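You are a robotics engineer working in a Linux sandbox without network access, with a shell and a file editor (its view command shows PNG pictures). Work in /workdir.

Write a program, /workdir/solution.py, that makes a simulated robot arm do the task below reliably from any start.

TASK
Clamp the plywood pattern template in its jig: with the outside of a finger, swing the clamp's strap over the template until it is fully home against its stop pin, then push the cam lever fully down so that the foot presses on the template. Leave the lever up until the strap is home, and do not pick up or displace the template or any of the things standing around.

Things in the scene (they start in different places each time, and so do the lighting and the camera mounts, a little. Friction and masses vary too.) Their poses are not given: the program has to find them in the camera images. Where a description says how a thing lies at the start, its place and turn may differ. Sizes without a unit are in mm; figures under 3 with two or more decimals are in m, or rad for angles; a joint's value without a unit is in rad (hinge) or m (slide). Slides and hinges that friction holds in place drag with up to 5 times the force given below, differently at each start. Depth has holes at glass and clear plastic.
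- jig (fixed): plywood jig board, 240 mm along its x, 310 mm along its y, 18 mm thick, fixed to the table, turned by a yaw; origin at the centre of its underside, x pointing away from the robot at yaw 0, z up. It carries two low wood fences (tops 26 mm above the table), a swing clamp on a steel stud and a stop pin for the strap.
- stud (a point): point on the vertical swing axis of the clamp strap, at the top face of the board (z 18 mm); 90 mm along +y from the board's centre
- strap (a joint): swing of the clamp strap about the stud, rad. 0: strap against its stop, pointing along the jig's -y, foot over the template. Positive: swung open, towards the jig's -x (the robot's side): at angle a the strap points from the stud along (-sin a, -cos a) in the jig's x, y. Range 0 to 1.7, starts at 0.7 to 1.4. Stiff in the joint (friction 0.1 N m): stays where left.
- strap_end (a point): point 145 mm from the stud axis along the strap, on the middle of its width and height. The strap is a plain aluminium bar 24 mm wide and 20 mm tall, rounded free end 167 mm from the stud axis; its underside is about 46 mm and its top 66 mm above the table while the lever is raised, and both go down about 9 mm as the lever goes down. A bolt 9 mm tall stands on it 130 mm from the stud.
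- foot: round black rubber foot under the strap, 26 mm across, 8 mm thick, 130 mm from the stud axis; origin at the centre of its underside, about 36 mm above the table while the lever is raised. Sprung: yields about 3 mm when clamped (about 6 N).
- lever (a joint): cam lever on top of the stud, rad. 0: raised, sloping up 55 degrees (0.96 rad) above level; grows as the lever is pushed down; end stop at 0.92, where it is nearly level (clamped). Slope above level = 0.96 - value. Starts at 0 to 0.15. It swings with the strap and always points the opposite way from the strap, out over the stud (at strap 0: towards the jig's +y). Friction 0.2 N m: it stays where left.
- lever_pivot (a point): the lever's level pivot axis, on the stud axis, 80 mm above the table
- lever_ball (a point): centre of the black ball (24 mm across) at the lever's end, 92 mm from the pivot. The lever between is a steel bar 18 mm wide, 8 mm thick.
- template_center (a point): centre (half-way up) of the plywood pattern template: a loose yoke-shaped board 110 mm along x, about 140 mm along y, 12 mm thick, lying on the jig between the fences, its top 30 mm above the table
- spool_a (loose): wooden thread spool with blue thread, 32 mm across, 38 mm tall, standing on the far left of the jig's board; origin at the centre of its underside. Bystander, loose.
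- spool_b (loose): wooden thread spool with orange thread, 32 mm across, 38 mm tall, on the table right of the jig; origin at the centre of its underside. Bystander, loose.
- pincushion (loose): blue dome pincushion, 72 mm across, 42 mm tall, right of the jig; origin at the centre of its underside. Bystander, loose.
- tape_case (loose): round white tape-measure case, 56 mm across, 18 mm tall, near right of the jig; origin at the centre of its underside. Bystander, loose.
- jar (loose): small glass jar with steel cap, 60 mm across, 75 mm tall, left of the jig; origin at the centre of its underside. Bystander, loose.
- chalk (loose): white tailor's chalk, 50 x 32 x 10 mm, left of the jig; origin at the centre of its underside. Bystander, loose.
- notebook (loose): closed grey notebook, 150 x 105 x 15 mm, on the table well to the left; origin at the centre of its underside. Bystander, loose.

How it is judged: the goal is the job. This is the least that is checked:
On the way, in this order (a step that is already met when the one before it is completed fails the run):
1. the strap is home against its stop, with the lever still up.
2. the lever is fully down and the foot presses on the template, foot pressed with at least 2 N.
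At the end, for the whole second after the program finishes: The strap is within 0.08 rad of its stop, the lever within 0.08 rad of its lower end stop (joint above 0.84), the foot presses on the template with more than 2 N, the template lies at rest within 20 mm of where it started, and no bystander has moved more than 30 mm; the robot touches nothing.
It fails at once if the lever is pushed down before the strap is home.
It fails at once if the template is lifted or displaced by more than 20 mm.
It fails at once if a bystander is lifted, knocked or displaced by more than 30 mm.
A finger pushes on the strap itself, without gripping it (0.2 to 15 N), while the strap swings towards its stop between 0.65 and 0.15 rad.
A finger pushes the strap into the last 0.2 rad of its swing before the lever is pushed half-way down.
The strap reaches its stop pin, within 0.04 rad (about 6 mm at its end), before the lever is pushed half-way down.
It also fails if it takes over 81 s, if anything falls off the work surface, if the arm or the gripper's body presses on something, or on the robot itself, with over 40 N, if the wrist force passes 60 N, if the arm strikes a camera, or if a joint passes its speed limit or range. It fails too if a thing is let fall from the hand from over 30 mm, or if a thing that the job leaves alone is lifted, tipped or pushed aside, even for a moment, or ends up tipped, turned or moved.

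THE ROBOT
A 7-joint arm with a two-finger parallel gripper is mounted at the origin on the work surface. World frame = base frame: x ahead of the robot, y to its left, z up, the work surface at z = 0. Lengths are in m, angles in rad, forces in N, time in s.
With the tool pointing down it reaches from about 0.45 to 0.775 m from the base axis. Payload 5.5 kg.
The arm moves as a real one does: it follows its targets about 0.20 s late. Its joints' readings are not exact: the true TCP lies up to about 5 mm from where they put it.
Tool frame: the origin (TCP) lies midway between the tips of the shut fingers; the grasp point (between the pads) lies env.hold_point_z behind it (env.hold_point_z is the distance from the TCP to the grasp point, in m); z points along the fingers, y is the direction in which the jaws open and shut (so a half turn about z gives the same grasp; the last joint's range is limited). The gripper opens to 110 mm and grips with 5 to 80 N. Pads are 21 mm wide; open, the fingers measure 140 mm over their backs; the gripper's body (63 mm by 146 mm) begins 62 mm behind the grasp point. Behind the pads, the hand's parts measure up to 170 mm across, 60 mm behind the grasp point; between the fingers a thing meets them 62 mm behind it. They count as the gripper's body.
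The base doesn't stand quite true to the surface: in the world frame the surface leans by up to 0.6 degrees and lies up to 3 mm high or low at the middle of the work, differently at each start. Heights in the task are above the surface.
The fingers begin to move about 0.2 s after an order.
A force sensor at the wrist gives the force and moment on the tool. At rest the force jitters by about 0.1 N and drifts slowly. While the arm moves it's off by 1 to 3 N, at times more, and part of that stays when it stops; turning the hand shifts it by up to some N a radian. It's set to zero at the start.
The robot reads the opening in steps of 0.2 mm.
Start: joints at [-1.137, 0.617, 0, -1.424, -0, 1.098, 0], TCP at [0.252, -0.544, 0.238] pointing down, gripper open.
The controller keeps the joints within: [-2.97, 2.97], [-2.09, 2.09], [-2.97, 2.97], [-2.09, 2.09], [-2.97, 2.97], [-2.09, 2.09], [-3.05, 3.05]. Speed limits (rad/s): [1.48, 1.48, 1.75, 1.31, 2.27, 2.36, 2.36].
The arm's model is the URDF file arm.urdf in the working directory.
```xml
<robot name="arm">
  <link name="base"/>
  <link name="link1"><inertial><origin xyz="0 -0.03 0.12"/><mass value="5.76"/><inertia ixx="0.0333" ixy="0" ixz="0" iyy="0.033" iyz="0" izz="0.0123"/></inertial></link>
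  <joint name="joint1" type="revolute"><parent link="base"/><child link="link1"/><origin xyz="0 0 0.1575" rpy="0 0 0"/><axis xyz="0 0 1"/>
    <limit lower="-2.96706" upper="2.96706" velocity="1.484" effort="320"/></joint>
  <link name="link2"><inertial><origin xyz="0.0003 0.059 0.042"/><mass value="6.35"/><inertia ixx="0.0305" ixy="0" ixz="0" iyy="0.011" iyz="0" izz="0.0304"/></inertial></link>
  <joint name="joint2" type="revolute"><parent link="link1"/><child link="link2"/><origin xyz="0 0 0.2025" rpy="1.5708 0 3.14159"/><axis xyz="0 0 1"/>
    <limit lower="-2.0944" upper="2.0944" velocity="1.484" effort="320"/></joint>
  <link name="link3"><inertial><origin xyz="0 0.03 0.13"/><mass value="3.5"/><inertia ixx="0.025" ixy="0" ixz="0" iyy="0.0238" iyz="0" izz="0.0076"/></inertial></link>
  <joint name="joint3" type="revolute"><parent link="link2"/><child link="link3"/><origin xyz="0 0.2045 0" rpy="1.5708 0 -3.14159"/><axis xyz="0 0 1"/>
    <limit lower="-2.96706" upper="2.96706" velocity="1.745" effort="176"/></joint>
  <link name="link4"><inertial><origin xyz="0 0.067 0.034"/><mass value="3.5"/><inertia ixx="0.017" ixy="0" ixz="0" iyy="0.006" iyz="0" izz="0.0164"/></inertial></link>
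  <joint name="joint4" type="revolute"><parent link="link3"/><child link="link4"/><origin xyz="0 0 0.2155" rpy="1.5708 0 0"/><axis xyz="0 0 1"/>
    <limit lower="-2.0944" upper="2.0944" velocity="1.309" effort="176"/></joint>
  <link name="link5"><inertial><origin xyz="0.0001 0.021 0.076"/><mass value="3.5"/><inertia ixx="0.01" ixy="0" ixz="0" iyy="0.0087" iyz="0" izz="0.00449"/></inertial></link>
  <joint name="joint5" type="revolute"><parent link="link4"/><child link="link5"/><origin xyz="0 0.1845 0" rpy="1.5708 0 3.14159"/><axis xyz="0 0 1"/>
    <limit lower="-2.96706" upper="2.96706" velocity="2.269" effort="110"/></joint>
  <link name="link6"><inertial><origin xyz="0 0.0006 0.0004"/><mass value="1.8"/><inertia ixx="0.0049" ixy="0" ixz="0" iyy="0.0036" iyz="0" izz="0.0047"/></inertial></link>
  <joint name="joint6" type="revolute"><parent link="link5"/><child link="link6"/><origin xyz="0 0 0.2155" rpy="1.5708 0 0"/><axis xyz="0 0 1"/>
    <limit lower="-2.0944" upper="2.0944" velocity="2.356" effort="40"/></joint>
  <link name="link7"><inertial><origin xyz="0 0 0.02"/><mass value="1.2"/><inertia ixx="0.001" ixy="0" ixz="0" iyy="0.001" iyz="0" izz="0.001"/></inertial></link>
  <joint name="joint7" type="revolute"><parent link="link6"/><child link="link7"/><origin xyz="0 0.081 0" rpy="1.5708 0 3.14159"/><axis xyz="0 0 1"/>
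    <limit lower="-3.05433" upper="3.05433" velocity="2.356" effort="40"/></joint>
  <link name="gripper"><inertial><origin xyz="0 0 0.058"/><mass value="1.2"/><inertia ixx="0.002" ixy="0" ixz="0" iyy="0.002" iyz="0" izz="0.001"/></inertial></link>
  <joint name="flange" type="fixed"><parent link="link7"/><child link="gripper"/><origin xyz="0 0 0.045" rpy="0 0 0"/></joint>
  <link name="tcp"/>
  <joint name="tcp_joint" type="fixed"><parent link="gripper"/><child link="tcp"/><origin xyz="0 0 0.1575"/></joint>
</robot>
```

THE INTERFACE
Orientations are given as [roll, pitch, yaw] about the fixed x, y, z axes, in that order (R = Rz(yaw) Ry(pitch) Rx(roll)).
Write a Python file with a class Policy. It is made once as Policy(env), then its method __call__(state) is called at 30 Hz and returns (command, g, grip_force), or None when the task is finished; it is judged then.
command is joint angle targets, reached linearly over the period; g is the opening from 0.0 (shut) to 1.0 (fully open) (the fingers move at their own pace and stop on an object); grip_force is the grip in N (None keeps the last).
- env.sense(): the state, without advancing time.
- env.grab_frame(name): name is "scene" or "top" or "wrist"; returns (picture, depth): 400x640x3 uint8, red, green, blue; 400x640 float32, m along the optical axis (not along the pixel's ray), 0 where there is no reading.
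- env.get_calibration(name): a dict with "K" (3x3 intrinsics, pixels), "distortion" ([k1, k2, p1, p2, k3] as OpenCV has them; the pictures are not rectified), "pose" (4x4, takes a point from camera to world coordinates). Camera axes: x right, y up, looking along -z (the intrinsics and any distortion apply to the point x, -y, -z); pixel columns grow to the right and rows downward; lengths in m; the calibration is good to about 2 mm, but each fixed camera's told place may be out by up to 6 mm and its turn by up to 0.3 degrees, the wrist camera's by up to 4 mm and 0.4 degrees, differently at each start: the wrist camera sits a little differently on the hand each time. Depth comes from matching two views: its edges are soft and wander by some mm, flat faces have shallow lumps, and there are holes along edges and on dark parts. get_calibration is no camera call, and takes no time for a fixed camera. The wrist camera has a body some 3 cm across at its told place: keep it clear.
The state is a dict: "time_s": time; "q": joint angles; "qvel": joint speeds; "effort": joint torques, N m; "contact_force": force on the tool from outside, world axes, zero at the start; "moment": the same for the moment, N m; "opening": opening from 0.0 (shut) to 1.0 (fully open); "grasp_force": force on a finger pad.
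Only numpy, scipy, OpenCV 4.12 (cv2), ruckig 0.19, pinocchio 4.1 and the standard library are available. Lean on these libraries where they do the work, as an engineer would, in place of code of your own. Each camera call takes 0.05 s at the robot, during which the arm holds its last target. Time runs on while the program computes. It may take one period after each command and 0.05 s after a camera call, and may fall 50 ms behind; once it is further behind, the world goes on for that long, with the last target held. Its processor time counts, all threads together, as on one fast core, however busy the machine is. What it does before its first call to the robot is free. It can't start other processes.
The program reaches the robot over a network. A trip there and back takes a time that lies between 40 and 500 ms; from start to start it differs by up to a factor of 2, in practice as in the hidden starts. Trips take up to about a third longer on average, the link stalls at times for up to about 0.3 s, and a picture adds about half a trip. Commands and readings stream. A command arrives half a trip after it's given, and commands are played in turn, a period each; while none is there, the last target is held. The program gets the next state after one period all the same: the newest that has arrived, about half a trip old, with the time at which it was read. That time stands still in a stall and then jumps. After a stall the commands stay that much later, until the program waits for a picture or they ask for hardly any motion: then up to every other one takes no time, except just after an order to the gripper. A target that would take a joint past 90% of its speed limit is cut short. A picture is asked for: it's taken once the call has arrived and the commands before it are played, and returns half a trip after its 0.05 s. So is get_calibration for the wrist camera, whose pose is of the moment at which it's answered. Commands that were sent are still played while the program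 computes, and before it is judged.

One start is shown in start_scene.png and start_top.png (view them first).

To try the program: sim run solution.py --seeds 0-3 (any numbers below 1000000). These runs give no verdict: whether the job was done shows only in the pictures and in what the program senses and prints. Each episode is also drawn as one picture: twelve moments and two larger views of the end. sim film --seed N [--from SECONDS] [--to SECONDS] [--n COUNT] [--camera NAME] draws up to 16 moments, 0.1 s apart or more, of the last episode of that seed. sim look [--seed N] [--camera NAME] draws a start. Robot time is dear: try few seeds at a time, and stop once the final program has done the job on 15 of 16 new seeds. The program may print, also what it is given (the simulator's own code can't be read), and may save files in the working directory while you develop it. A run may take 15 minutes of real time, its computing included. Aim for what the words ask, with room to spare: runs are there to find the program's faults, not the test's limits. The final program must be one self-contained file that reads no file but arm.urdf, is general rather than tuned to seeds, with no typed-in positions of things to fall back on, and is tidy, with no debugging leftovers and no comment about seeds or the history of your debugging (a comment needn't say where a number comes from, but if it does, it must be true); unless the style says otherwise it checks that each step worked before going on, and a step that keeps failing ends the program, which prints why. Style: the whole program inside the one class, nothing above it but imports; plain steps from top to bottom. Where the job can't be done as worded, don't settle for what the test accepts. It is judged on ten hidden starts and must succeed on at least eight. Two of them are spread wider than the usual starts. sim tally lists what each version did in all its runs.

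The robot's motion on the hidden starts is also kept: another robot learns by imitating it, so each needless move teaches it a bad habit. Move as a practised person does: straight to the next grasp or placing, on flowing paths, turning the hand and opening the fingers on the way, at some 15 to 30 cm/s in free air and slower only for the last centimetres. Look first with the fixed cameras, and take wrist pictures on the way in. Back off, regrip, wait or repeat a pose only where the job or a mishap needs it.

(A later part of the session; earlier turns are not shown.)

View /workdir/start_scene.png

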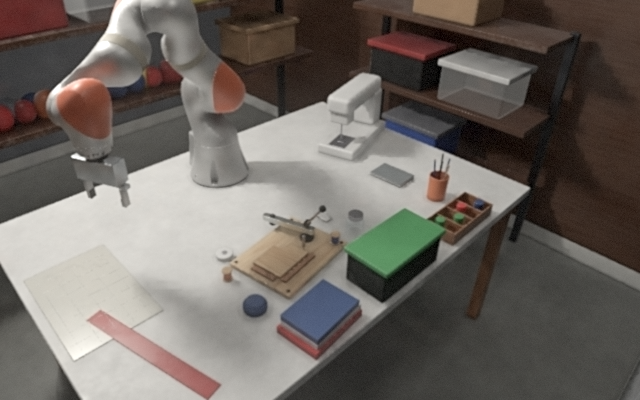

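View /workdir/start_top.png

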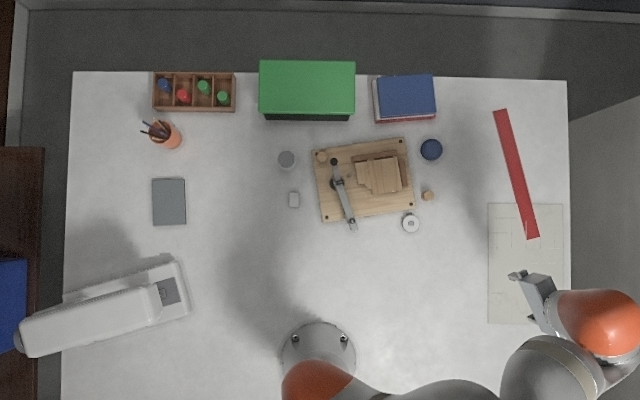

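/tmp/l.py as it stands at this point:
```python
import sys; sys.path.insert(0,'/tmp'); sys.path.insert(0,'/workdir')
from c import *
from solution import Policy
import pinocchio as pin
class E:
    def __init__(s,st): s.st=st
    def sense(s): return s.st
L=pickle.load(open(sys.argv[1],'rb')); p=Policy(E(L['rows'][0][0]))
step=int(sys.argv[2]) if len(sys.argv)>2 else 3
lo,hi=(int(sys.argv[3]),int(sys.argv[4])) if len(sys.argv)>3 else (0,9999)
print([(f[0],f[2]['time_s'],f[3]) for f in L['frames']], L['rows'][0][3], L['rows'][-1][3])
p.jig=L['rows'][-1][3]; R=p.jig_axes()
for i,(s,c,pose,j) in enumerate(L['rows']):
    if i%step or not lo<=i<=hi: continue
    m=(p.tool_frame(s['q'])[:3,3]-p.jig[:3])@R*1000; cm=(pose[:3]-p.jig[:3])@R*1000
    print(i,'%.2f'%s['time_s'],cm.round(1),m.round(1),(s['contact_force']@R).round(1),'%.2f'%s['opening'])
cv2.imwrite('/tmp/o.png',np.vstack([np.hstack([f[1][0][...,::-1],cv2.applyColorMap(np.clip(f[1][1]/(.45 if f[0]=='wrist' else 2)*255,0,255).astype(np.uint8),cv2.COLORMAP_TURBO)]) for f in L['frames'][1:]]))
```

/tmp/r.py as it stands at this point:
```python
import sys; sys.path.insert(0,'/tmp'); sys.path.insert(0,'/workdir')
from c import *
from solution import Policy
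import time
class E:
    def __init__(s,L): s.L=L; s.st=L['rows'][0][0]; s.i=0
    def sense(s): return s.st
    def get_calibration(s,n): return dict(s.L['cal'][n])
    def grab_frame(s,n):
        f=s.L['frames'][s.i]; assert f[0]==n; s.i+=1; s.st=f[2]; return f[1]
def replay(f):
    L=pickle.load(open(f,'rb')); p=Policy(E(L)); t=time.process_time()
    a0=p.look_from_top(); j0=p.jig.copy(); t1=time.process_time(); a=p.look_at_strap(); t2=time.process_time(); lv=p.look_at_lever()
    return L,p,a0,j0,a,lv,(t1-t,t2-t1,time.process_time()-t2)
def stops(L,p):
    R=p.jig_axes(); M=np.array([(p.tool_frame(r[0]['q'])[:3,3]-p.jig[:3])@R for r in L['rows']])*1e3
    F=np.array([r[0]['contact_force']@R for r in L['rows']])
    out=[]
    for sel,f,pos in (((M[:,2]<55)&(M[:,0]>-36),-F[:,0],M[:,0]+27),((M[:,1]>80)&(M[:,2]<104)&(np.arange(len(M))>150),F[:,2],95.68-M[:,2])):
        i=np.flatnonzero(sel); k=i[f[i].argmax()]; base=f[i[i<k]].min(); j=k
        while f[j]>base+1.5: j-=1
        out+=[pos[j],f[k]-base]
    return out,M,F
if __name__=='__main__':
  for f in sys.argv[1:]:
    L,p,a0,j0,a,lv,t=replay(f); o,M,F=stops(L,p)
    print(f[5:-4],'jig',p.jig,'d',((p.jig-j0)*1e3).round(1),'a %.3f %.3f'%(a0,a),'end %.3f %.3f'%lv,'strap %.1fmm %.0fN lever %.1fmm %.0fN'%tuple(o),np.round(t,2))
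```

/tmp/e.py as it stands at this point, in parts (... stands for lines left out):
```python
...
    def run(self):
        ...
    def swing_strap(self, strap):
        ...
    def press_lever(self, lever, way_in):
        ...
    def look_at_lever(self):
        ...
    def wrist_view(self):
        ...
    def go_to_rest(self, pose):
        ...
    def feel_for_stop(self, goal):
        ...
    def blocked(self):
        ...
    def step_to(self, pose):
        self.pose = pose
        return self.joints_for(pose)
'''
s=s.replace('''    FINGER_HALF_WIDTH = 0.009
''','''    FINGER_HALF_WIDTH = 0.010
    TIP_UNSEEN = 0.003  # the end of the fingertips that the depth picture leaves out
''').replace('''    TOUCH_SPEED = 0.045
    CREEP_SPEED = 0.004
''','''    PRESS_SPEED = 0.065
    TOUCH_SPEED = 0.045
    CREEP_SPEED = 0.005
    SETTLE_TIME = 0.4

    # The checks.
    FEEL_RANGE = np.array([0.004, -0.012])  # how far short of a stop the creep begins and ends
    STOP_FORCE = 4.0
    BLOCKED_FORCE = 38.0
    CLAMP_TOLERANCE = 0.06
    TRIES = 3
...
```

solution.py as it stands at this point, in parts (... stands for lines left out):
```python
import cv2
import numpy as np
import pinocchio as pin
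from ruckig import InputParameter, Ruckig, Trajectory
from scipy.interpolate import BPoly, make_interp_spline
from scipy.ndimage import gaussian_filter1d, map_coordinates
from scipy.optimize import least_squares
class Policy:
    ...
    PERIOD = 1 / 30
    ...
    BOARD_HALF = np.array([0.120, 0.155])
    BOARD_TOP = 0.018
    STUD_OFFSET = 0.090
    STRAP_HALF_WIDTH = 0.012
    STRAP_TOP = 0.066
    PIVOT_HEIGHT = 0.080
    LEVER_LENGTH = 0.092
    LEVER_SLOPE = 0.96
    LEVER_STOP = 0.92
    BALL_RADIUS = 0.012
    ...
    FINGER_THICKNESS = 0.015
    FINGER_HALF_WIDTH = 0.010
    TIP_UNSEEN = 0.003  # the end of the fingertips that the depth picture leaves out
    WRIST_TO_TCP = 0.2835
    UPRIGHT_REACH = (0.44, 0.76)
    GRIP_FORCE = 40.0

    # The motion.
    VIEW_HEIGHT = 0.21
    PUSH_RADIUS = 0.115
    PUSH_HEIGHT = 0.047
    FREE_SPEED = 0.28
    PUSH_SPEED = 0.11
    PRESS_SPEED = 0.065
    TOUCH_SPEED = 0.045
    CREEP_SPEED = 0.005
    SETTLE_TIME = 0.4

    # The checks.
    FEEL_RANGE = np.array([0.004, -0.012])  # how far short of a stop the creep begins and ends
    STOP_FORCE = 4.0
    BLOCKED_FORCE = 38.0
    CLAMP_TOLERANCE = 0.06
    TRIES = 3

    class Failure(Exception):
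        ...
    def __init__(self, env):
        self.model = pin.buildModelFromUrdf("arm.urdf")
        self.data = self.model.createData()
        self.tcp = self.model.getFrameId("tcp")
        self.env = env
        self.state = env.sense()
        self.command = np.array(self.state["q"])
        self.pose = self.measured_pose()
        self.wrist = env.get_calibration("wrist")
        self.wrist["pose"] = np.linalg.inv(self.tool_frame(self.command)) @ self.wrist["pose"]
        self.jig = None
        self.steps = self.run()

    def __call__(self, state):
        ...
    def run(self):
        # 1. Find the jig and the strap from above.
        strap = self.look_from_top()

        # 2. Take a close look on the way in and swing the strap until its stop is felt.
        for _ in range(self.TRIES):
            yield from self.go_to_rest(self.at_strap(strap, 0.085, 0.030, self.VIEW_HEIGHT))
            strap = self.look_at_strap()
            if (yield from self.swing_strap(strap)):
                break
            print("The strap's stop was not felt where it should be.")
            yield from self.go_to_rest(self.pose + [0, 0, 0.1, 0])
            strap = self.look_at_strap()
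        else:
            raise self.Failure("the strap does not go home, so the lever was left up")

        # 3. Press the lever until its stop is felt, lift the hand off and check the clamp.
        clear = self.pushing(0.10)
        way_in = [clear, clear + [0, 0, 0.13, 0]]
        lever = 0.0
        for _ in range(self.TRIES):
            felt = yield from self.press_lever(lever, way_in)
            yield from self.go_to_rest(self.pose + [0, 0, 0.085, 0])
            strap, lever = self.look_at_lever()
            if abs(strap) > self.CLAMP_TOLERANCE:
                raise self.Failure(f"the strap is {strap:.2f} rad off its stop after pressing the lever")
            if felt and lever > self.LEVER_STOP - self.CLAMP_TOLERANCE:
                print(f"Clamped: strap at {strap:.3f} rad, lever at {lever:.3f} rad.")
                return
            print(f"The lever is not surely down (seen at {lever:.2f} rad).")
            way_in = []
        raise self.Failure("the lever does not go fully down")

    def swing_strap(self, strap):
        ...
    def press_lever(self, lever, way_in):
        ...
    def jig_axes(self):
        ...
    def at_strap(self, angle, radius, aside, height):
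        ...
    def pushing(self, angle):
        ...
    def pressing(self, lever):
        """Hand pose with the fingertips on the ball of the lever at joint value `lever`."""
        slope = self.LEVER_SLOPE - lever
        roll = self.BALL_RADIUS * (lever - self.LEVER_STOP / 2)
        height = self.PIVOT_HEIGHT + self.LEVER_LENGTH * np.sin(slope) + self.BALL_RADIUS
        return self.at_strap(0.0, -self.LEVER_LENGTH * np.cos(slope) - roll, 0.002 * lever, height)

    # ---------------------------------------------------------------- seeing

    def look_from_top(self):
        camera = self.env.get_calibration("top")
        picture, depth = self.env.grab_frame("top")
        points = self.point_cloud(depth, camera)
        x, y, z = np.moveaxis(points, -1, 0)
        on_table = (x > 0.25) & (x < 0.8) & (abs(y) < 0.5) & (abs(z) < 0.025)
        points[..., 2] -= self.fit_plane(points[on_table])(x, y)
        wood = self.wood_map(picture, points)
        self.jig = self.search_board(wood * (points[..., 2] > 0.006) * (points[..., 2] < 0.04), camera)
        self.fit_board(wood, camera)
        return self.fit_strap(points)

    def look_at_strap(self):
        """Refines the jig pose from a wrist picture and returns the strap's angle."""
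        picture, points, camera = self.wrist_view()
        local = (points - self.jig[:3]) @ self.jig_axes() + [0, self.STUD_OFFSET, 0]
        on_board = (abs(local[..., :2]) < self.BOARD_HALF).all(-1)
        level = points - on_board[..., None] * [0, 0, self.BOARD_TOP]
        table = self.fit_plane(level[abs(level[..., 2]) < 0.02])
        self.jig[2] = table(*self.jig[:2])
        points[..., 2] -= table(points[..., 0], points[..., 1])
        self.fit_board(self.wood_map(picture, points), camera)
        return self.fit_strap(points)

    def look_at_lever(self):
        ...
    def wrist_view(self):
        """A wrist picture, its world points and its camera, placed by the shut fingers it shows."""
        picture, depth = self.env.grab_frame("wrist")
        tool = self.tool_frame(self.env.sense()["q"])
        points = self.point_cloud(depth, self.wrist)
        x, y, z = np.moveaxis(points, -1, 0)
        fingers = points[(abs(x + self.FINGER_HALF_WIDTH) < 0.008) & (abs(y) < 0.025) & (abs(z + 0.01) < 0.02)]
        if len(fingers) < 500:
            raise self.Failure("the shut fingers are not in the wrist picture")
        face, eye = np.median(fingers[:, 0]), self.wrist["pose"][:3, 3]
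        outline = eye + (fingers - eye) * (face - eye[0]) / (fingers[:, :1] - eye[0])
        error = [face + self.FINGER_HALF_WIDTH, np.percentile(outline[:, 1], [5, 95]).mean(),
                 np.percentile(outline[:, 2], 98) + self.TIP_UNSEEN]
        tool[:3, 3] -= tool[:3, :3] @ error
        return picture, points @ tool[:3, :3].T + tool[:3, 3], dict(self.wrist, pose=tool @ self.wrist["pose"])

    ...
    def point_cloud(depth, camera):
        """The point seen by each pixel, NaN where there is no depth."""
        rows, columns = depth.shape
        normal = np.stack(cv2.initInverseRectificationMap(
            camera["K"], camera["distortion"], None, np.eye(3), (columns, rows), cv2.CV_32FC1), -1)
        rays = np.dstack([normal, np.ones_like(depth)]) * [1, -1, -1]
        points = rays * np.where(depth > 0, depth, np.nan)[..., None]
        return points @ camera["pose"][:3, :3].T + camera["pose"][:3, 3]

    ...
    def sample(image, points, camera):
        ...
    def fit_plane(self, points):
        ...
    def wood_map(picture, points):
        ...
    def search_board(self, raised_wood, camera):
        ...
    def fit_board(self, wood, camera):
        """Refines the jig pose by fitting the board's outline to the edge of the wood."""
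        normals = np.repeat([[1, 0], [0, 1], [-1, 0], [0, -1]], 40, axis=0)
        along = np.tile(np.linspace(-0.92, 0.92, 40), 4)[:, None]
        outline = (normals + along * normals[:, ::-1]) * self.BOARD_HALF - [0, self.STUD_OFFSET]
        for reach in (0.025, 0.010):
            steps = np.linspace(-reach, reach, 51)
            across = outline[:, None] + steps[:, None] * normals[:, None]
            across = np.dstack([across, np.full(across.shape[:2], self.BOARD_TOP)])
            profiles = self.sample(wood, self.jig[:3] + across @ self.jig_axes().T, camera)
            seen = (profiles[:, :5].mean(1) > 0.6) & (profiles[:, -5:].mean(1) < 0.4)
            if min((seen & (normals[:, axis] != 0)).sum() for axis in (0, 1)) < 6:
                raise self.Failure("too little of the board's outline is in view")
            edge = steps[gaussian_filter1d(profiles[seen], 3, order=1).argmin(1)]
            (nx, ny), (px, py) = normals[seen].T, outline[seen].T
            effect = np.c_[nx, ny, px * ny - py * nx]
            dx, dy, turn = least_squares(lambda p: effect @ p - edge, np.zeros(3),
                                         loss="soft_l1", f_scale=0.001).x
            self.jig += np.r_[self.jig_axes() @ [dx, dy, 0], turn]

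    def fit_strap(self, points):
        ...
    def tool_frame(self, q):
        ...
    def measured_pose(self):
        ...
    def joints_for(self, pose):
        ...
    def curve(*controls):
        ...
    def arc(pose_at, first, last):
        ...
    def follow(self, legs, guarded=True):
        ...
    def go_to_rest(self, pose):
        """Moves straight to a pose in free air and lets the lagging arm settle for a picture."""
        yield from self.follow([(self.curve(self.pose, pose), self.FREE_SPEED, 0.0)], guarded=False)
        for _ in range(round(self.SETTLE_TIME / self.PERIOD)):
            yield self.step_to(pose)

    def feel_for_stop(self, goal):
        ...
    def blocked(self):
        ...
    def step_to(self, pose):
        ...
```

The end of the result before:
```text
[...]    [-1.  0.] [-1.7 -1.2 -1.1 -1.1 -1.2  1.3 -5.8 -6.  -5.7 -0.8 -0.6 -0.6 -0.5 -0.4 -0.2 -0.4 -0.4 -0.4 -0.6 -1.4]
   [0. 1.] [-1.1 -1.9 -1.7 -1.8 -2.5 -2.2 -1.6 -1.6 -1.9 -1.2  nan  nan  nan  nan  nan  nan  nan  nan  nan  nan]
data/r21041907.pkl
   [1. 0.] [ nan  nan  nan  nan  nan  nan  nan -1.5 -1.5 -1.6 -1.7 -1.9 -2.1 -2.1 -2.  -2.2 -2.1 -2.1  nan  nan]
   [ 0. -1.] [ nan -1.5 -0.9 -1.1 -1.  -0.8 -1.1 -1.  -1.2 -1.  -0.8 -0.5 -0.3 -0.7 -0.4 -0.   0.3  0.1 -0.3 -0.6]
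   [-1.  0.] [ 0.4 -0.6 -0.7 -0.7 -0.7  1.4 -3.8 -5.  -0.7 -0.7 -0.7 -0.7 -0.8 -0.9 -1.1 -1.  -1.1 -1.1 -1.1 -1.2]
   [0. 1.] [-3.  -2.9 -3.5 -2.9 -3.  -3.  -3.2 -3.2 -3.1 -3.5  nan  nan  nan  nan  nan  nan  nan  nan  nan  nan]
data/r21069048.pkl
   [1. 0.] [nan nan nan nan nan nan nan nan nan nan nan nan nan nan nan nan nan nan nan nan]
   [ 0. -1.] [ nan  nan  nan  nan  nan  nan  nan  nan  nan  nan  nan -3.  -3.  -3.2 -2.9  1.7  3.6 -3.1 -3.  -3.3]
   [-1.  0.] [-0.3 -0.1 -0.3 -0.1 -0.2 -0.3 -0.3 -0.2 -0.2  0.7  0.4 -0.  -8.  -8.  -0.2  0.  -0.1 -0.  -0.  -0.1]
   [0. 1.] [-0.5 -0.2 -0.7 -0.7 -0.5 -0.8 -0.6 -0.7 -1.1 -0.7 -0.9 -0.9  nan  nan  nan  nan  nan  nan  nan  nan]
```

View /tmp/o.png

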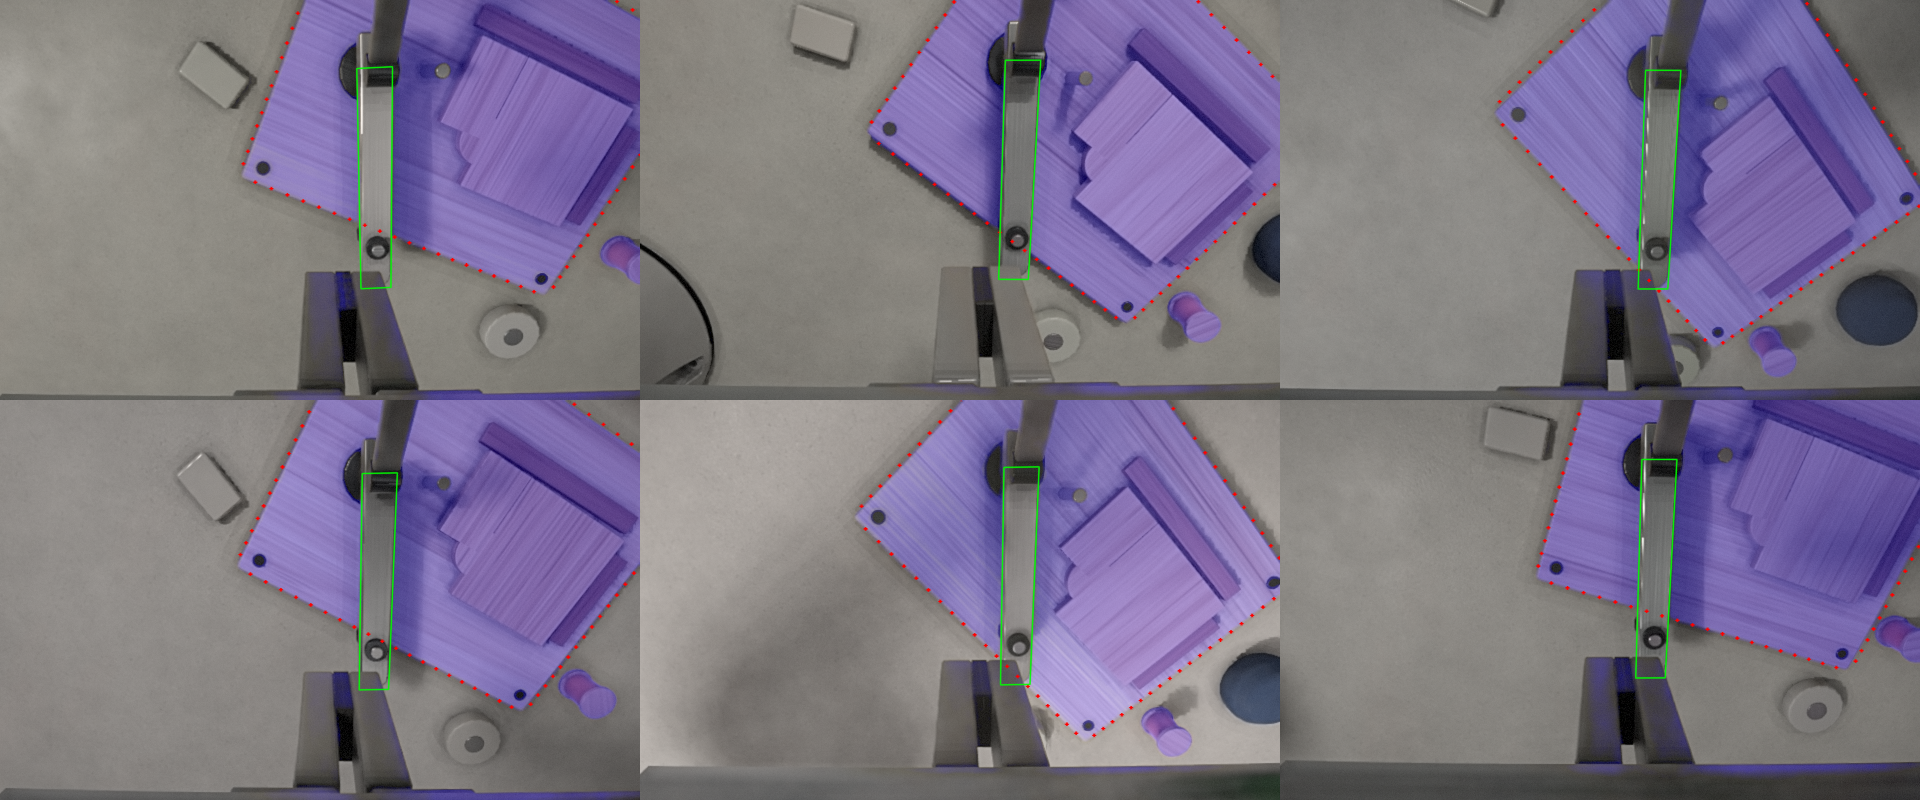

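```bash
cd /workdir; cat > /tmp/w.py <<'E'
import sys; sys.path.insert(0,'/tmp')
import r
from r import *
src=open('solution.py').read()
def variant(tilt,scale):
    s=src
    if tilt:
        s=s.replace("        self.fit_board(self.wood_map(picture, points), camera)\n","""        sl=[table(0,1)-table(0,0), table(0,0)-table(1,0),0]
        Rl=pin.exp3(-np.array(sl)); T=np.eye(4); T[:3,:3]=Rl; T[:3,3]=self.jig[:3]-Rl@self.jig[:3]
        camera['pose']=T@camera['pose']; self.sl=np.array(sl)
        self.fit_board(self.wood_map(picture, points), camera)
""")
    if scale:
        s=s.replace("px * ny - py * nx]","px * ny - py * nx, %s]"%scale).replace("dx, dy, turn =","dx, dy, turn, self.sc =").replace("edge, np.zeros(3),","edge, np.zeros(4),")
    g={}; exec(s,g); return g['Policy']
for v in ((0,0),(1,0),(0,'np.ones(len(nx))'),(1,'np.ones(len(nx))'),(1,'px*nx+(py+.03)*ny')):
    r.Policy=variant(*v); print(v)
    for f in sorted(glob.glob('data/r*')):
        L,p,a0,j0,a,lv,t=replay(f); o,M,F=stops(L,p)
        print('  d',((p.jig-j0)*1e3).round(1),'end %.3f %.3f'%lv,'strap %.1fmm %.0fN lever %.1fmm %.0fN'%tuple(o),getattr(p,'sl',''),'%.4f'%getattr(p,'sc',0))
E
python3 /tmp/w.py; sed -i 's/p=Policy(E(L\[.rows.\]\[0\]\[0\]))/import r; p=Policy(r.E(L))/' /tmp/l.py;  python3 /tmp/l.py data/r21038004.pkl 3 75 999
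```

```text
(0, 0)
  d [ 2.5  3.3  3.6 -6.8] end -0.018 0.913 strap 0.3mm 11N lever 0.3mm 23N  0.0000
  d [  2.4  -2.5   0.6 -13.3] end -0.029 0.916 strap -0.2mm 15N lever 0.3mm 27N  0.0000
  d [  4.9   3.4  -1.2 -23.3] end -0.013 0.918 strap 0.9mm 15N lever 1.3mm 27N  0.0000
  d [ 4.5 -1.8  4.  -4.1] end -0.012 0.922 strap 1.1mm 16N lever 1.1mm 25N  0.0000
  d [  6.2  -5.7   2.1 -15.7] end -0.008 0.924 strap 1.7mm 16N lever 2.6mm 24N  0.0000
  d [  5.   -1.4   0.6 -12.8] end -0.025 0.924 strap 0.8mm 14N lever 0.6mm 23N  0.0000
(1, 0)
  d [ 2.3  2.2  3.6 -9.5] end -0.018 0.913 strap 0.7mm 11N lever 0.3mm 23N [ 0.0129 -0.0024  0.    ] 0.0000
  d [  2.1  -3.1   0.6 -14.5] end -0.028 0.917 strap 0.1mm 15N lever 0.3mm 27N [ 0.0062 -0.0086  0.    ] 0.0000
  d [  4.7   3.3  -1.2 -22.4] end -0.009 0.918 strap 1.1mm 15N lever 1.3mm 27N [ 0.0047 -0.0111  0.    ] 0.0000
  d [ 4.7 -1.9  4.  -4.6] end -0.014 0.922 strap 1.0mm 16N lever 1.1mm 25N [0.001  0.0042 0.    ] 0.0000
  d [  6.4  -6.    2.1 -17.8] end -0.013 0.924 strap 1.7mm 16N lever 2.6mm 24N [0.0029 0.0067 0.    ] 0.0000
  d [  4.8  -1.6   0.6 -15. ] end -0.025 0.924 strap 1.2mm 14N lever 0.6mm 23N [ 0.0101 -0.0064  0.    ] 0.0000
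(0, 'np.ones(len(nx))')
  d [  1.5   2.3   3.6 -10. ] end 0.005 0.912 strap 2.2mm 11N lever 0.3mm 23N  -0.0020
  d [  2.4  -2.6   0.6 -15. ] end -0.017 0.916 strap 0.8mm 15N lever 0.3mm 27N  -0.0012
  d [  5.4   3.2  -1.2 -16.6] end -0.013 0.918 strap 1.0mm 15N lever 1.3mm 27N  -0.0002
  d [ 5.4 -2.1  3.9 -4.3] end -0.009 0.922 strap 1.2mm 16N lever 1.1mm 25N  -0.0006
  d [  5.4  -6.7   2.1 -13.9] end 0.000 0.924 strap 2.2mm 16N lever 2.5mm 24N  -0.0016
  d [  3.3   0.1   0.6 -13.3] end -0.005 0.923 strap 2.6mm 14N lever 0.6mm 23N  -0.0019
(1, 'np.ones(len(nx))')
  d [  2.7   1.    3.6 -12.7] end -0.010 0.913 strap 1.4mm 11N lever 0.3mm 23N [ 0.0126 -0.0021  0.    ] -0.0007
  d [  2.6  -3.4   0.6 -16. ] end -0.022 0.917 strap 0.6mm 15N lever 0.3mm 27N [ 0.0062 -0.0084  0.    ] -0.0006
  d [  5.    3.1  -1.2 -15. ] end -0.008 0.918 strap 1.2mm 15N lever 1.3mm 27N [ 0.0046 -0.0113  0.    ] -0.0002
  d [ 5.7 -2.2  3.9 -5.5] end -0.013 0.922 strap 1.1mm 16N lever 1.1mm 25N [0.0009 0.0044 0.    ] -0.0005
  d [  5.8  -7.    2.1 -15.6] end -0.006 0.924 strap 2.0mm 16N lever 2.5mm 24N [0.0025 0.0069 0.    ] -0.0014
  d [  4.1  -1.2   0.6 -14.3] end -0.016 0.924 strap 1.8mm 14N lever 0.6mm 23N [ 0.0101 -0.0064  0.    ] -0.0007
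(1, 'px*nx+(py+.03)*ny')
  d [  2.9  -0.3   3.6 -12.8] end -0.012 0.913 strap 1.2mm 11N lever 0.3mm 23N [ 0.0126 -0.0021  0.    ] -0.0042
  d [  2.6  -4.8   0.6 -17.1] end -0.024 0.917 strap 0.5mm 15N lever 0.3mm 27N [ 0.0062 -0.0084  0.    ] -0.0039
  d [  5.5   2.   -1.2 -15.4] end -0.009 0.918 strap 1.2mm 15N lever 1.3mm 27N [ 0.0046 -0.0112  0.    ] -0.0018
  d [ 5.6 -3.   3.9 -5.9] end -0.014 0.922 strap 1.0mm 16N lever 1.1mm 25N [0.001  0.0044 0.    ] -0.0038
  d [  5.8  -8.2   2.1 -16.8] end -0.009 0.925 strap 2.0mm 16N lever 2.5mm 24N [0.0029 0.0066 0.    ] -0.0101
  d [  4.2  -1.8   0.6 -15. ] end -0.018 0.924 strap 1.8mm 14N lever 0.6mm 23N [ 0.0101 -0.0064  0.    ] -0.0043
[('top', 0.625, 0), ('wrist', 4.3333, 92), ('wrist', 14.8417, 390)] [ 0.6298 -0.0264  0.     -0.0608] [ 0.6322 -0.0288  0.0006 -0.0741]
75 3.23 [-92.3 -13.2 209.5] [-137.  -110.8  214.5] [ 0.1 -0.1 -0.3] 0.00
78 3.33 [-91.6 -11.6 209.4] [-125.2  -85.7  213.2] [ 0.3  0.3 -0.1] 0.00
81 3.42 [-91.6 -11.6 209.4] [-115.2  -64.   212.1] [0.  1.6 0.4] 0.00
84 3.51 [-91.6 -11.6 209.4] [-106.5  -45.2  211.2] [0.8 2.5 0.5] 0.00
87 3.62 [-91.6 -11.6 209.4] [-98.6 -27.5 210.2] [ 0.1  1.3 -0.1] 0.00
90 3.73 [-91.6 -11.6 209.4] [-94.7 -18.5 209.7] [-0.1  1.5  0.2] 0.00
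93 4.42 [-91.7 -11.6 209.2] [-91.6 -11.6 209.4] [-0.4  0.6  0.2] 0.00
96 4.52 [-92.8 -11.7 206.5] [-91.6 -11.6 209.4] [-0.3  0.6  0.1] 0.00
99 4.62 [-95.9 -11.8 198. ] [-91.6 -11.6 209.4] [-0.2  0.7  0.1] 0.00
102 4.72 [-100.7  -12.1  182.8] [-91.6 -11.6 209.4] [-0.3  0.7  0.1] 0.00
105 4.83 [-106.2  -12.4  160.6] [-91.6 -11.6 209.3] [-0.2  0.8  0.2] 0.00
108 4.92 [-111.   -12.7  133.9] [-91.9 -11.6 208.5] [-0.2  0.6  0.3] 0.00
111 4.99 [-114.3  -13.2  106.3] [-92.6 -11.7 206.6] [-0.3  0.6  0.4] 0.00
114 5.11 [-116.1  -14.2   81.2] [-95.3 -11.8 198.8] [0.3 0.1 0.8] 0.00
117 5.22 [-116.6  -16.1   62.2] [-99.9 -12.1 182.6] [0.1 0.8 0.9] 0.00
120 5.32 [-116.2  -19.8   50.8] [-104.1  -12.3  164.2] [-0.1  1.1  0.2] 0.00
123 5.42 [-115.4  -24.9   47.2] [-108.8  -12.7  137.8] [-0.9  1.5  0.5] 0.00
126 5.53 [-114.4  -29.3   47. ] [-112.1  -13.3  112. ] [-1.8  0.8 -0.3] 0.00
129 5.62 [-113.2  -33.7   47. ] [-114.4  -14.3   88.3] [-0.7  1.2 -0.8] 0.00
132 5.72 [-111.8  -38.2   47. ] [-115.5  -16.3   69.4] [-0.1  0.9 -1. ] 0.00
135 5.79 [-109.1  -45.2   47. ] [-115.8  -18.4   60.4] [-0.3  1.5 -1.9] 0.00
138 5.92 [-104.7  -54.8   47. ] [-115.4  -23.6   51.3] [-0.5  0.  -0.8] 0.00
141 6.03 [-99.1 -64.3  47. ] [-114.7  -27.8   48.5] [-0.5  1.1 -0.1] 0.00
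144 6.12 [-92.7 -73.2  47. ] [-113.7  -31.8   47.5] [-0.4  0.9 -0. ] 0.00
147 6.22 [-85.5 -81.5  47. ] [-112.3  -36.4   47.2] [-1.6  2.2  0.8] 0.00
150 6.33 [-77.5 -89.1  47. ] [-109.9  -42.7   47.1] [-2.2  2.4  0.5] 0.00
153 6.42 [-68.9 -95.9  47. ] [-106.2  -50.9   47. ] [-2.2  1.3  0.1] 0.00
156 6.49 [ -59.7 -101.9   47. ] [-103.   -56.9   47. ] [-2.1  1.4  0.5] 0.00
159 6.62 [ -50. -107.   47.] [-95.3 -68.7  47. ] [-3.   0.1 -0.1] 0.00
162 6.72 [ -40.2 -111.1   47. ] [-89.1 -76.5  46.9] [-1.9  1.2 -1. ] 0.00
165 6.83 [ -33.4 -113.3   47. ] [-81.  -85.1  46.9] [-1.6  0.9  0.2] 0.00
168 6.92 [ -31.2 -113.9   47. ] [-72.7 -92.2  46.9] [-2.1  0.8  0.8] 0.00
171 7.03 [ -30.7 -114.    47. ] [-63.8 -98.5  46.9] [-2.   2.2 -0.7] 0.00
174 7.08 [ -30.4 -114.1   47. ] [ -58.3 -101.9   46.9] [-2.1  2.2 -0.2] 0.00
177 7.21 [ -29.9 -114.2   47. ] [ -46.5 -107.8   46.9] [-1.3  1.8  0.2] 0.00
180 7.32 [ -29.4 -114.3   47. ] [ -38.3 -111.2   46.9] [-2.1  1.   0. ] 0.00
183 7.41 [ -28.9 -114.4   47. ] [ -34.3 -112.7   46.9] [-1.6  1.  -0.1] 0.00
186 7.50 [ -28.4 -114.5   47. ] [ -32.3 -113.5   46.9] [-1.7  1.5 -0. ] 0.00
189 7.62 [ -27.9 -114.6   47. ] [ -30.8 -113.9   47. ] [-2.   1.4  0.1] 0.00
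192 7.72 [ -27.4 -114.7   47. ] [ -30.1 -114.1   47. ] [-2.   1.3 -0.3] 0.00
195 7.83 [ -26.9 -114.8   47. ] [ -29.6 -114.2   47. ] [-2.3  1.3 -0. ] 0.00
198 7.88 [ -26.6 -114.9   47. ] [ -29.3 -114.3   47. ] [-2.2  1.1 -0. ] 0.00
201 8.01 [ -26.1 -115.    47. ] [ -28.6 -114.4   47. ] [-2.1  1.2  0.3] 0.00
204 8.10 [ -25.6 -115.1   47. ] [ -28.2 -114.5   47. ] [-2.   1.   0.5] 0.00
207 8.22 [ -25.1 -115.2   47. ] [ -27.6 -114.7   47. ] [-2.2  0.9  0.1] 0.00
210 8.31 [ -24.6 -115.2   47. ] [ -27.3 -114.7   47. ] [-2.2  1.1 -0.1] 0.00
213 8.43 [ -24.1 -115.3   47. ] [ -26.9 -114.8   46.9] [-4.3  0.7  0.7] 0.00
216 8.53 [ -23.8 -115.4   47. ] [ -26.6 -114.9   46.9] [-6.5  0.7  1.4] 0.00
219 8.62 [ -25.2 -115.    47.5] [ -26.4 -115.    46.8] [-9.1  0.6  2.1] 0.00
222 8.72 [ -28.5 -113.9   53.2] [ -26.1 -115.1   46.8] [-11.3   0.7   2.6] 0.00
225 8.82 [ -30.9 -111.3   66.4] [ -25.8 -115.2   46.7] [-13.8   0.6   3.7] 0.00
228 8.92 [ -31.7 -106.    86.4] [ -25.5 -115.3   46.7] [-16.    0.7   4.2] 0.00
231 9.03 [-30.3 -96.2 110.6] [ -25.5 -115.3   46.7] [-15.8   0.7   3.9] 0.00
234 9.12 [-26.7 -81.8 134.2] [ -26.4 -114.9   47.6] [-7.9  2.1 -5.2] 0.00
237 9.22 [-21.3 -63.1 154.3] [ -27.7 -114.1   52.5] [-0.3  0.5 -1.9] 0.00
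240 9.31 [-14.9 -40.6 169.4] [ -29.5 -112.3   61.3] [-0.9  0.2 -1.4] 0.00
243 9.42 [ -8.3 -15.6 178.2] [ -30.6 -107.8   78.4] [-1.8  0.2 -0.9] 0.00
246 9.52 [ -3.3   7.1 180.2] [-29.9 -99.9  99.1] [-1.7 -1.1 -1. ] 0.00
249 9.62 [ -0.7  23.4 177.9] [-27.1 -87.9 121.3] [-1.6 -0.8 -0.2] 0.00
252 9.62 [  0.1  33.  174.7] [-27.1 -87.9 121.3] [-1.6 -0.8 -0.2] 0.00
255 9.82 [  0.2  39.2 171.8] [-16.5 -49.7 160. ] [-0.5 -0.8  0.5] 0.00
258 9.93 [  0.1  45.  168.7] [-10.9 -28.1 171.1] [-0.7  2.7  1.6] 0.00
261 10.01 [ -0.1  50.5 165.3] [ -7.7 -14.7 175.9] [-1.7  0.5  1.6] 0.00
264 10.12 [ -0.2  55.9 161.6] [ -3.7   4.7 178.1] [-0.5  0.8  0.7] 0.00
267 10.20 [ -0.3  61.  157.6] [ -1.9  15.9 177.5] [-1.1  1.   0.4] 0.00
270 10.28 [ -0.5  65.8 153.3] [ -0.7  25.6 175.8] [-0.7  1.3  0.1] 0.00
273 10.38 [ -0.6  70.5 148.7] [ -0.1  34.3 173.2] [-1.2  1.2  0.2] 0.00
276 10.53 [ -0.7  74.8 143.9] [  0.   43.7 169. ] [-0.9  1.1 -0.1] 0.00
279 10.60 [ -0.9  78.8 138.8] [ -0.   48.1 166.5] [-1.   0.8  0. ] 0.00
282 10.72 [ -1.   82.5 133.4] [ -0.1  54.9 162. ] [-1.2  0.5  1.8] 0.00
285 10.79 [ -1.1  85.9 127.9] [ -0.2  58.4 159.4] [-1.1 -0.2  2. ] 0.00
288 10.93 [ -1.3  88.9 122.1] [ -0.3  65.  153.8] [-0.7  0.2  2.5] 0.00
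291 11.00 [ -1.4  91.6 116.2] [ -0.4  68.5 150.5] [-0.5  0.5  2.2] 0.00
294 11.12 [ -1.5  93.8 110.1] [ -0.5  74.  144.5] [-0.4  1.   2.7] 0.00
297 11.20 [ -1.7  95.6 104.1] [ -0.6  77.1 140.8] [0.2 1.2 2.8] 0.00
300 11.32 [ -1.7  96.5 100.4] [ -0.7  81.9 134.2] [0.1 1.2 2.4] 0.00
303 11.40 [-1.8 96.7 99.6] [ -0.8  84.5 130.1] [0.8 1.3 2.9] 0.00
306 11.52 [-1.8 96.7 99.1] [ -1.   88.2 123.5] [1.  2.  2.3] 0.00
309 11.62 [-1.8 96.8 98.6] [ -1.1  91.1 117.1] [0.8 2.  2.3] 0.00
312 11.71 [-1.8 96.9 98.1] [ -1.2  93.1 112.1] [0.7 2.4 2.7] 0.00
315 11.82 [-1.8 96.9 97.6] [ -1.4  95.1 105.7] [0.8 1.5 2.1] 0.00
318 11.91 [-1.8 97.  97.1] [ -1.5  96.  102.7] [0.9 1.5 2.1] 0.00
321 12.03 [-1.8 97.1 96.6] [ -1.5  96.5 100.5] [0.8 1.2 2.1] 0.00
324 12.12 [-1.8 97.1 96.1] [-1.5 96.7 99.6] [0.9 1.3 2. ] 0.00
327 12.22 [-1.8 97.2 95.6] [-1.5 96.8 98.9] [0.9 1.2 2.3] 0.00
330 12.31 [-1.9 97.3 95.1] [-1.6 96.9 98.4] [0.8 1.6 2.4] 0.00
333 12.43 [-1.9 97.3 94.6] [-1.6 97.  97.8] [0.7 1.9 2.4] 0.00
336 12.51 [-1.9 97.4 94.1] [-1.6 97.1 97.4] [0.7 1.6 2.5] 0.00
339 12.62 [-1.9 97.4 93.6] [-1.6 97.2 96.9] [0.6 1.8 2.6] 0.00
342 12.71 [-1.9 97.5 93.1] [-1.6 97.2 96.4] [0.6 2.  2.7] 0.00
345 12.82 [-1.9 97.6 92.6] [-1.6 97.3 95.9] [0.4 2.2 2.7] 0.00
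348 12.92 [-1.9 97.6 92.1] [-1.7 97.4 95.4] [0.1 2.1 2.6] 0.00
351 12.98 [-1.9 97.7 91.6] [-1.6 97.4 95.1] [0.1 2.2 5.2] 0.00
354 13.08 [-1.9 97.7 92.3] [-1.6 97.5 94.7] [-0.6  2.5  9.3] 0.00
357 13.21 [-1.9 97.7 97. ] [-1.5 97.7 94.3] [-1.7  2.6 14.8] 0.00
360 13.32 [ -1.9  97.7 108.3] [-1.4 97.8 93.9] [-2.6  3.  19.6] 0.00
363 13.39 [ -1.9  97.7 125.3] [-1.4 97.8 93.7] [-3.2  3.  23. ] 0.00
366 13.49 [ -1.9  97.7 144.2] [-1.3 97.9 93.4] [-4.1  3.1 27.6] 0.00
369 13.62 [ -1.9  97.7 160.9] [-1.3 98.  93.3] [-4.   1.9 26.2] 0.00
372 13.72 [ -1.9  97.7 171.8] [-1.6 97.7 95.4] [-0.2 -0.3 -0.5] 0.00
375 13.81 [ -1.9  97.7 176.1] [ -2.   97.7 100.4] [-1.1  0.5 -1.3] 0.00
378 13.88 [ -1.9  97.7 176.6] [ -2.   97.7 108.6] [-1.3  0.9 -1.2] 0.00
381 14.00 [ -1.9  97.7 176.6] [ -1.8  97.7 126.3] [-1.4  0.2 -0.3] 0.00
384 14.12 [ -1.9  97.7 176.6] [ -1.6  97.7 147.1] [-0.5  0.8  0.7] 0.00
387 14.22 [ -1.9  97.7 176.6] [ -1.6  97.8 160.9] [-1.4  0.6  1. ] 0.00
390 14.30 [ -1.9  97.7 176.6] [ -1.6  97.8 168. ] [-0.7  1.2  1. ] 0.00
```

```bash
cd /workdir; cat > /tmp/e.py <<'E'
s=open('solution.py').read()
def rep(a,b):
    global s
    assert s.count(a)==1,a
    s=s.replace(a,b)
rep('''            effect = np.c_[nx, ny, px * ny - py * nx]
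            dx, dy, turn = least_squares(lambda p: effect @ p - edge, np.zeros(3),
                                         loss="soft_l1", f_scale=0.001).x
''','''            # The fourth unknown takes up an offset common to all edges, as from blur.
            effect = np.c_[nx, ny, px * ny - py * nx, np.ones(len(edge))]
            dx, dy, turn, _ = least_squares(lambda p: effect @ p - edge, np.zeros(4),
                                            loss="soft_l1", f_scale=0.001).x
''')
rep('''        for _ in range(self.TRIES):
            yield from self.go_to_rest(self.at_strap(strap, 0.085, 0.030, self.VIEW_HEIGHT))
            strap''','''        view = self.at_strap(strap, 0.085, 0.030, self.VIEW_HEIGHT)
        for _ in range(self.TRIES):
            yield from self.go_to_rest(view)
            strap''')
rep('''            yield from self.go_to_rest(self.pose + [0, 0, 0.1, 0])
            strap = self.look_at_strap()
''','''            view = np.r_[self.pose[:2], self.VIEW_HEIGHT, self.pose[3]]
''')
rep('''        for _ in range(round(self.SETTLE_TIME / self.PERIOD)):
            yield self.step_to(pose)
''','''        for _ in range(round(self.SETTLE_TIMEOUT / self.PERIOD)):
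            yield self.step_to(pose)
            if np.linalg.norm((self.measured_pose() - pose)[:3]) < 0.005:
                return
        raise self.Failure("the arm does not come to its target")
''')
rep("SETTLE_TIME = 0.4\n","")
rep("    CREEP_SPEED = 0.005\n    ","    CREEP_SPEED = 0.004\n")
rep("[0.004, -0.012]","[0.002, -0.012]")
rep("    TRIES = 3\n","    SETTLE_TIMEOUT = 3.0\n    TRIES = 3\n")
open('solution.py','w').write(s)
E
python3 /tmp/e.py
cat > /tmp/g.py <<'E'
import sys; sys.path.insert(0,'/tmp')
from r import *
for f in sys.argv[1:]:
    L=pickle.load(open(f,'rb')); p=Policy(E(L)); p.jig=L['rows'][-1][3]; o,M,F=stops(L,p); n=np.arange(len(M))
    k=np.flatnonzero((M[:,1]>30)&(M[:,2]<175)&(n>150))[0]; b=F[k-2:k+3].mean(0)
    e=np.flatnonzero((n>k)&(M[:,2]<101))[0]; G=F[k:e]-b; j=np.linalg.norm(G,axis=1).argmax()
    ang=np.arctan2(-M[:,0],-M[:,1])-np.arctan2(27,115); k0=np.flatnonzero(M[:,2]<70)[0]; b0=F[k0-3:k0+3].mean(0)
    sw=(M[:,2]<55)&(ang>.15); fs=np.linalg.norm(F[sw]-b0,axis=1)
    print(f,'lever peak',G[j].round(1),'at z %.0f'%M[k+j,2],'drag',(F[e]-b).round(1),'bias',b.round(1),'| sweep max %.1f med %.1f'%(fs.max(),np.median(fs[-15:])))
E
python3 /tmp/g.py data/r*
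cat > /tmp/k.py <<'E'
import sys; sys.path.insert(0,'/tmp')
from r import *
L=pickle.load(open(sorted(glob.glob('data/r*'))[0],'rb'))
rng=np.random.default_rng(0); res=[]
for t in range(250):
    p=Policy(E(L)); c=np.array([rng.uniform(.48,.68),rng.uniform(-.2,.2)]); yaw=rng.uniform(-.7,.7); a=rng.uniform(.6,1.6)
    jig=np.r_[c+.09*np.array([-np.sin(yaw),np.cos(yaw)]),0,yaw]; p.jig=jig; R=p.jig_axes()
    vis=[]
    def las():
        cam=dict(p.wrist,pose=p.tool_frame(p.command)@p.wrist['pose'])
        for n in ((1,0),(0,1),(-1,0),(0,-1)):
            P=np.array([[*((np.array(n)+u*np.array(n[::-1]))*p.BOARD_HALF-[0,.09]+k*np.array(n)),.018] for u in np.linspace(-.92,.92,40) for k in(-.025,.025)])
            vis.append(np.isfinite(p.sample(np.ones((400,640)),jig[:3]+P@R.T,cam)).reshape(40,2).all(1).sum())
        return a
    p.look_from_top=lambda:a; p.look_at_strap=las; p.look_at_lever=lambda:(0,.92)
    def feel(goal):
        return True
        yield
    p.feel_for_stop=feel
    Q=[p.command]; st=dict(L['rows'][0][0]); cam_d=1; fin_d=1
    import io,contextlib; buf=io.StringIO()
    with contextlib.redirect_stdout(buf):
        while (r:=p(dict(st,q=Q[-1]))): Q.append(r[0])
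    Q=np.array(Q); T=np.array([p.tool_frame(q) for q in Q])
    X=(T[:,:3,3]-jig[:3])@R; C=((T@p.wrist['pose'])[:,:3,3]-jig[:3])@R
    low=np.flatnonzero(X[:,2]<.06)
    if 'Clamped' not in buf.getvalue(): print(c,yaw,a,buf.getvalue()); continue
    ang=np.minimum(a,np.arctan2(-X[:,0],-X[:,1])-.23); ang[:low[0]]=a; ang[low[-1]:]=0
    ball=np.c_[.053*np.sin(ang),.053*np.cos(ang),np.full(len(X),.155)]; e=np.flatnonzero((np.arange(len(X))>low[-1])&(X[:,1]>.03))[0]
    B=np.einsum('nij,ni->nj',T[:,:3,:3],jig[:3]+ball@R.T-T[:,:3,3])[:e]
    body=np.linalg.norm(np.maximum(abs(B-[0,0,-.15])-[.035,.085,.078],0),axis=1).min()-.012
    res.append([(abs(np.diff(Q,axis=0))*30/p.model.velocityLimit).max(),(p.model.upperPositionLimit-abs(Q)).min(),np.linalg.norm(C-ball,axis=1)[:e].min()-.012-.025,body,min(vis[0]+vis[2],vis[1]+vis[3]),max(min(vis[0],vis[2]),min(vis[1],vis[3])),np.degrees(np.arccos(-T[:,2,2].max())),*c,yaw,a])
res=np.array(res); print('speed margin camgap bodygap vis oppvis lean'); print(res.min(0)); print(res.max(0)); print(res[res[:,2].argsort()[:5]]);print(res[res[:,5].argsort()[:5]])
E
python3 /tmp/k.py
```

```text
data/r20853343.pkl lever peak [0.8 4.1 6.2] at z 138 drag [0.5 1.2 3. ] bias [-1.9 -4.4 -0.1] | sweep max 6.7 med 6.1
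data/r21038004.pkl lever peak [1.9 0.9 2.5] at z 128 drag [1.6 0.1 2.2] bias [-0.9  1.1  0.2] | sweep max 3.5 med 2.2
data/r21039619.pkl lever peak [1.8 0.7 3. ] at z 142 drag [ 1.5 -0.6  1.9] bias [-0.9 -0.  -0.2] | sweep max 5.9 med 4.7
data/r21041495.pkl lever peak [1.8 0.8 3.2] at z 121 drag [1.9 0.4 2.5] bias [ 2.6  1.1 -0. ] | sweep max 7.1 med 6.1
data/r21041907.pkl lever peak [0.6 2.6 4.9] at z 139 drag [1.  0.8 2.5] bias [-1.9  3.8  0.2] | sweep max 6.4 med 5.5
data/r21069048.pkl lever peak [1.9 1.8 3.2] at z 130 drag [2.4 0.4 2.2] bias [ 0.3 -1.3  0.2] | sweep max 7.7 med 6.4
speed margin camgap bodygap vis oppvis lean
[ 0.3916  0.0847  0.0188  0.0817 20.      0.      0.0924  0.4812 -0.1999 -0.6947  0.6002]
[ 0.8385  0.4857  0.0633  0.0828 55.     27.     25.7401  0.6794  0.198   0.6993  1.5953]
[[ 0.514   0.0847  0.0188  0.0818 21.      0.     18.8824  0.4986 -0.1032  0.4256  1.4403]
 [ 0.5644  0.0847  0.0209  0.0817 21.      4.     21.9658  0.4813  0.1091  0.6696  1.1899]
 [ 0.595   0.0847  0.0244  0.0817 23.      0.     25.7401  0.4829  0.1455  0.6737  1.5572]
 [ 0.5693  0.0847  0.0248  0.0817 21.      1.     22.5738  0.4891  0.1238  0.5705  1.3526]
 [ 0.559   0.0847  0.0252  0.0817 23.      0.     21.2529  0.503   0.0916  0.5984  1.5679]]
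[[ 0.4701  0.0969  0.0584  0.0817 29.      0.      2.3302  0.6031 -0.0465  0.6961  1.5808]
 [ 0.5032  0.0987  0.0587  0.0817 29.      0.      8.5988  0.5332  0.0156 -0.0801  1.531 ]
 [ 0.4829  0.0898  0.054   0.0817 28.      0.      3.696   0.576  -0.1071  0.4226  1.5235]
 [ 0.595   0.0847  0.0244  0.0817 23.      0.     25.7401  0.4829  0.1455  0.6737  1.5572]
 [ 0.4995  0.1215  0.0622  0.0817 29.      0.     11.2722  0.5629  0.0938  0.2956  1.5321]]
```

```bash
cd /workdir; cat > /tmp/e.py <<'E'
s=open('solution.py').read()
def rep(a,b):
    global s
    assert s.count(a)==1,a
    s=s.replace(a,b)
rep('''            # The fourth unknown takes up an offset common to all edges, as from blur.
''','''            # The fourth unknown is an offset common to all edges, held near zero unless they show it.
''')
rep("lambda p: effect @ p - edge, np.zeros(4)","lambda p: np.r_[effect @ p - edge, p[3]], np.zeros(4)")
rep("self.at_strap(strap, 0.085, 0.030, self.VIEW_HEIGHT)","self.at_strap(strap, self.VIEW_RADIUS, 0.0, self.VIEW_HEIGHT)")
rep("    VIEW_HEIGHT = 0.21\n","    VIEW_RADIUS = 0.085\n    VIEW_HEIGHT = 0.21\n")
rep('''        slope = self.LEVER_SLOPE - lever
        roll = self.BALL_RADIUS * (lever - self.LEVER_STOP / 2)
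''','''        slope = self.LEVER_SLOPE - lever
        # The fingertips roll with the ball, as rubbing on it could jam the steep lever,
        # and drift a little sideways, which holds the strap against its stop.
        roll = self.BALL_RADIUS * (lever - self.LEVER_STOP / 2)
        drift = 0.002 * lever
''')
rep("- roll, 0.002 * lever, height)","- roll, drift, height)")
rep('''    def look_from_top(self):
''','''    def look_from_top(self):
        """Finds the jig pose in the top picture and returns the strap's angle."""
''')
rep('''        self.wrist["pose"] = np''','''        # The wrist camera's pose is kept in the tool frame.
        self.wrist["pose"] = np''')
rep('''        face, eye =''','''        # Where the fingers appear, against where they are, is the error of the camera's told place.
        face, eye =''')
rep("            print(\"The strap's stop was not felt where it should be.\")\n","            print(\"The strap's stop was not felt where it should be.\")\n")
rep("The point seen by each pixel, NaN","The point seen by each pixel, in the frame of the camera's pose; NaN")
open('solution.py','w').write(s)
E
python3 /tmp/e.py; python3 /tmp/r.py data/r*; python3 /tmp/k.py | head -3
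cat solution.py wrap.txt > dev.py; cat >> dev.py <<'E'
_B2=Policy
class Policy(_B2):
    n=0
    def follow(s,legs,guarded=True):
        if guarded:
            s.n+=1
            if s.n in (1,3):
                P,v,e=legs[-1]
                yield from super().follow(legs[:-1]+[(P[:22],v,0.0)])
                return False
        return (yield from super().follow(legs,guarded))
E
sim run dev.py --seeds 6-7
```

```text
r20853343 jig [0.5952 0.0006 0.0036 0.0503] d [ 1.5  2.3  3.6 -9.9] a 1.173 1.120 end 0.005 0.912 strap 2.2mm 11N lever 0.3mm 23N [0.5  0.28 0.32]
r21038004 jig [ 0.6312 -0.0286  0.0006 -0.0739] d [  2.4  -2.6   0.6 -15.2] a 1.085 1.055 end -0.018 0.916 strap 0.8mm 15N lever 0.3mm 27N [0.57 0.27 0.33]
r21039619 jig [ 0.514   0.0309 -0.0012  0.4143] d [  5.4   3.2  -1.2 -16.7] a 0.928 0.913 end -0.013 0.918 strap 1.0mm 15N lever 1.3mm 27N [0.48 0.25 0.3 ]
r21041495 jig [0.5703 0.1364 0.0039 0.0246] d [ 5.5 -2.2  3.9 -4.5] a 0.764 0.754 end -0.010 0.922 strap 1.2mm 16N lever 1.1mm 25N [0.48 0.25 0.3 ]
r21041907 jig [ 0.6021  0.0917  0.0021 -0.1854] d [  5.4  -6.7   2.1 -13.8] a 0.733 0.724 end 0.000 0.924 strap 2.2mm 16N lever 2.5mm 24N [0.5  0.26 0.29]
r21069048 jig [ 0.5631 -0.0045  0.0006 -0.1083] d [  3.3   0.1   0.6 -13.2] a 1.284 1.251 end -0.005 0.923 strap 2.6mm 14N lever 0.6mm 23N [0.48 0.26 0.32]
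speed margin camgap bodygap vis oppvis lean
[ 0.3879  0.0847  0.0188  0.0817 23.      0.      0.0924  0.4812 -0.1999 -0.6947  0.6002]
[ 0.8385  0.5219  0.0633  0.0828 58.     28.     22.3451  0.6794  0.198   0.6993  1.5953]
seed 6: ran (24.44 s, 0.2 s of it while the program computed)
  peaks (forces smoothed over 0.04 s; joint_speed as a share of its limit): {'wrist_N': 24.41, 'joint_speed': 0.48}
  printed:
    The strap's stop was not felt where it should be.
    The lever is not surely down (seen at 0.41 rad).
    Clamped: strap at -0.009 rad, lever at 0.918 rad.
    data/r21359090.pkl
seed 7: ran (21.61 s, 0.25 s of it while the program computed)
  peaks (forces smoothed over 0.04 s; joint_speed as a share of its limit): {'wrist_N': 17.17, 'joint_speed': 0.45}
  printed:
    The strap's stop was not felt where it should be.
    The lever is not surely down (seen at 0.40 rad).
    Clamped: strap at -0.024 rad, lever at 0.914 rad.
    data/r21354622.pkl
seed 6 drawn, picture: /workdir/pics/film_14_6.png
seed 7 drawn, picture: /workdir/pics/film_14_7.png
2 run
```

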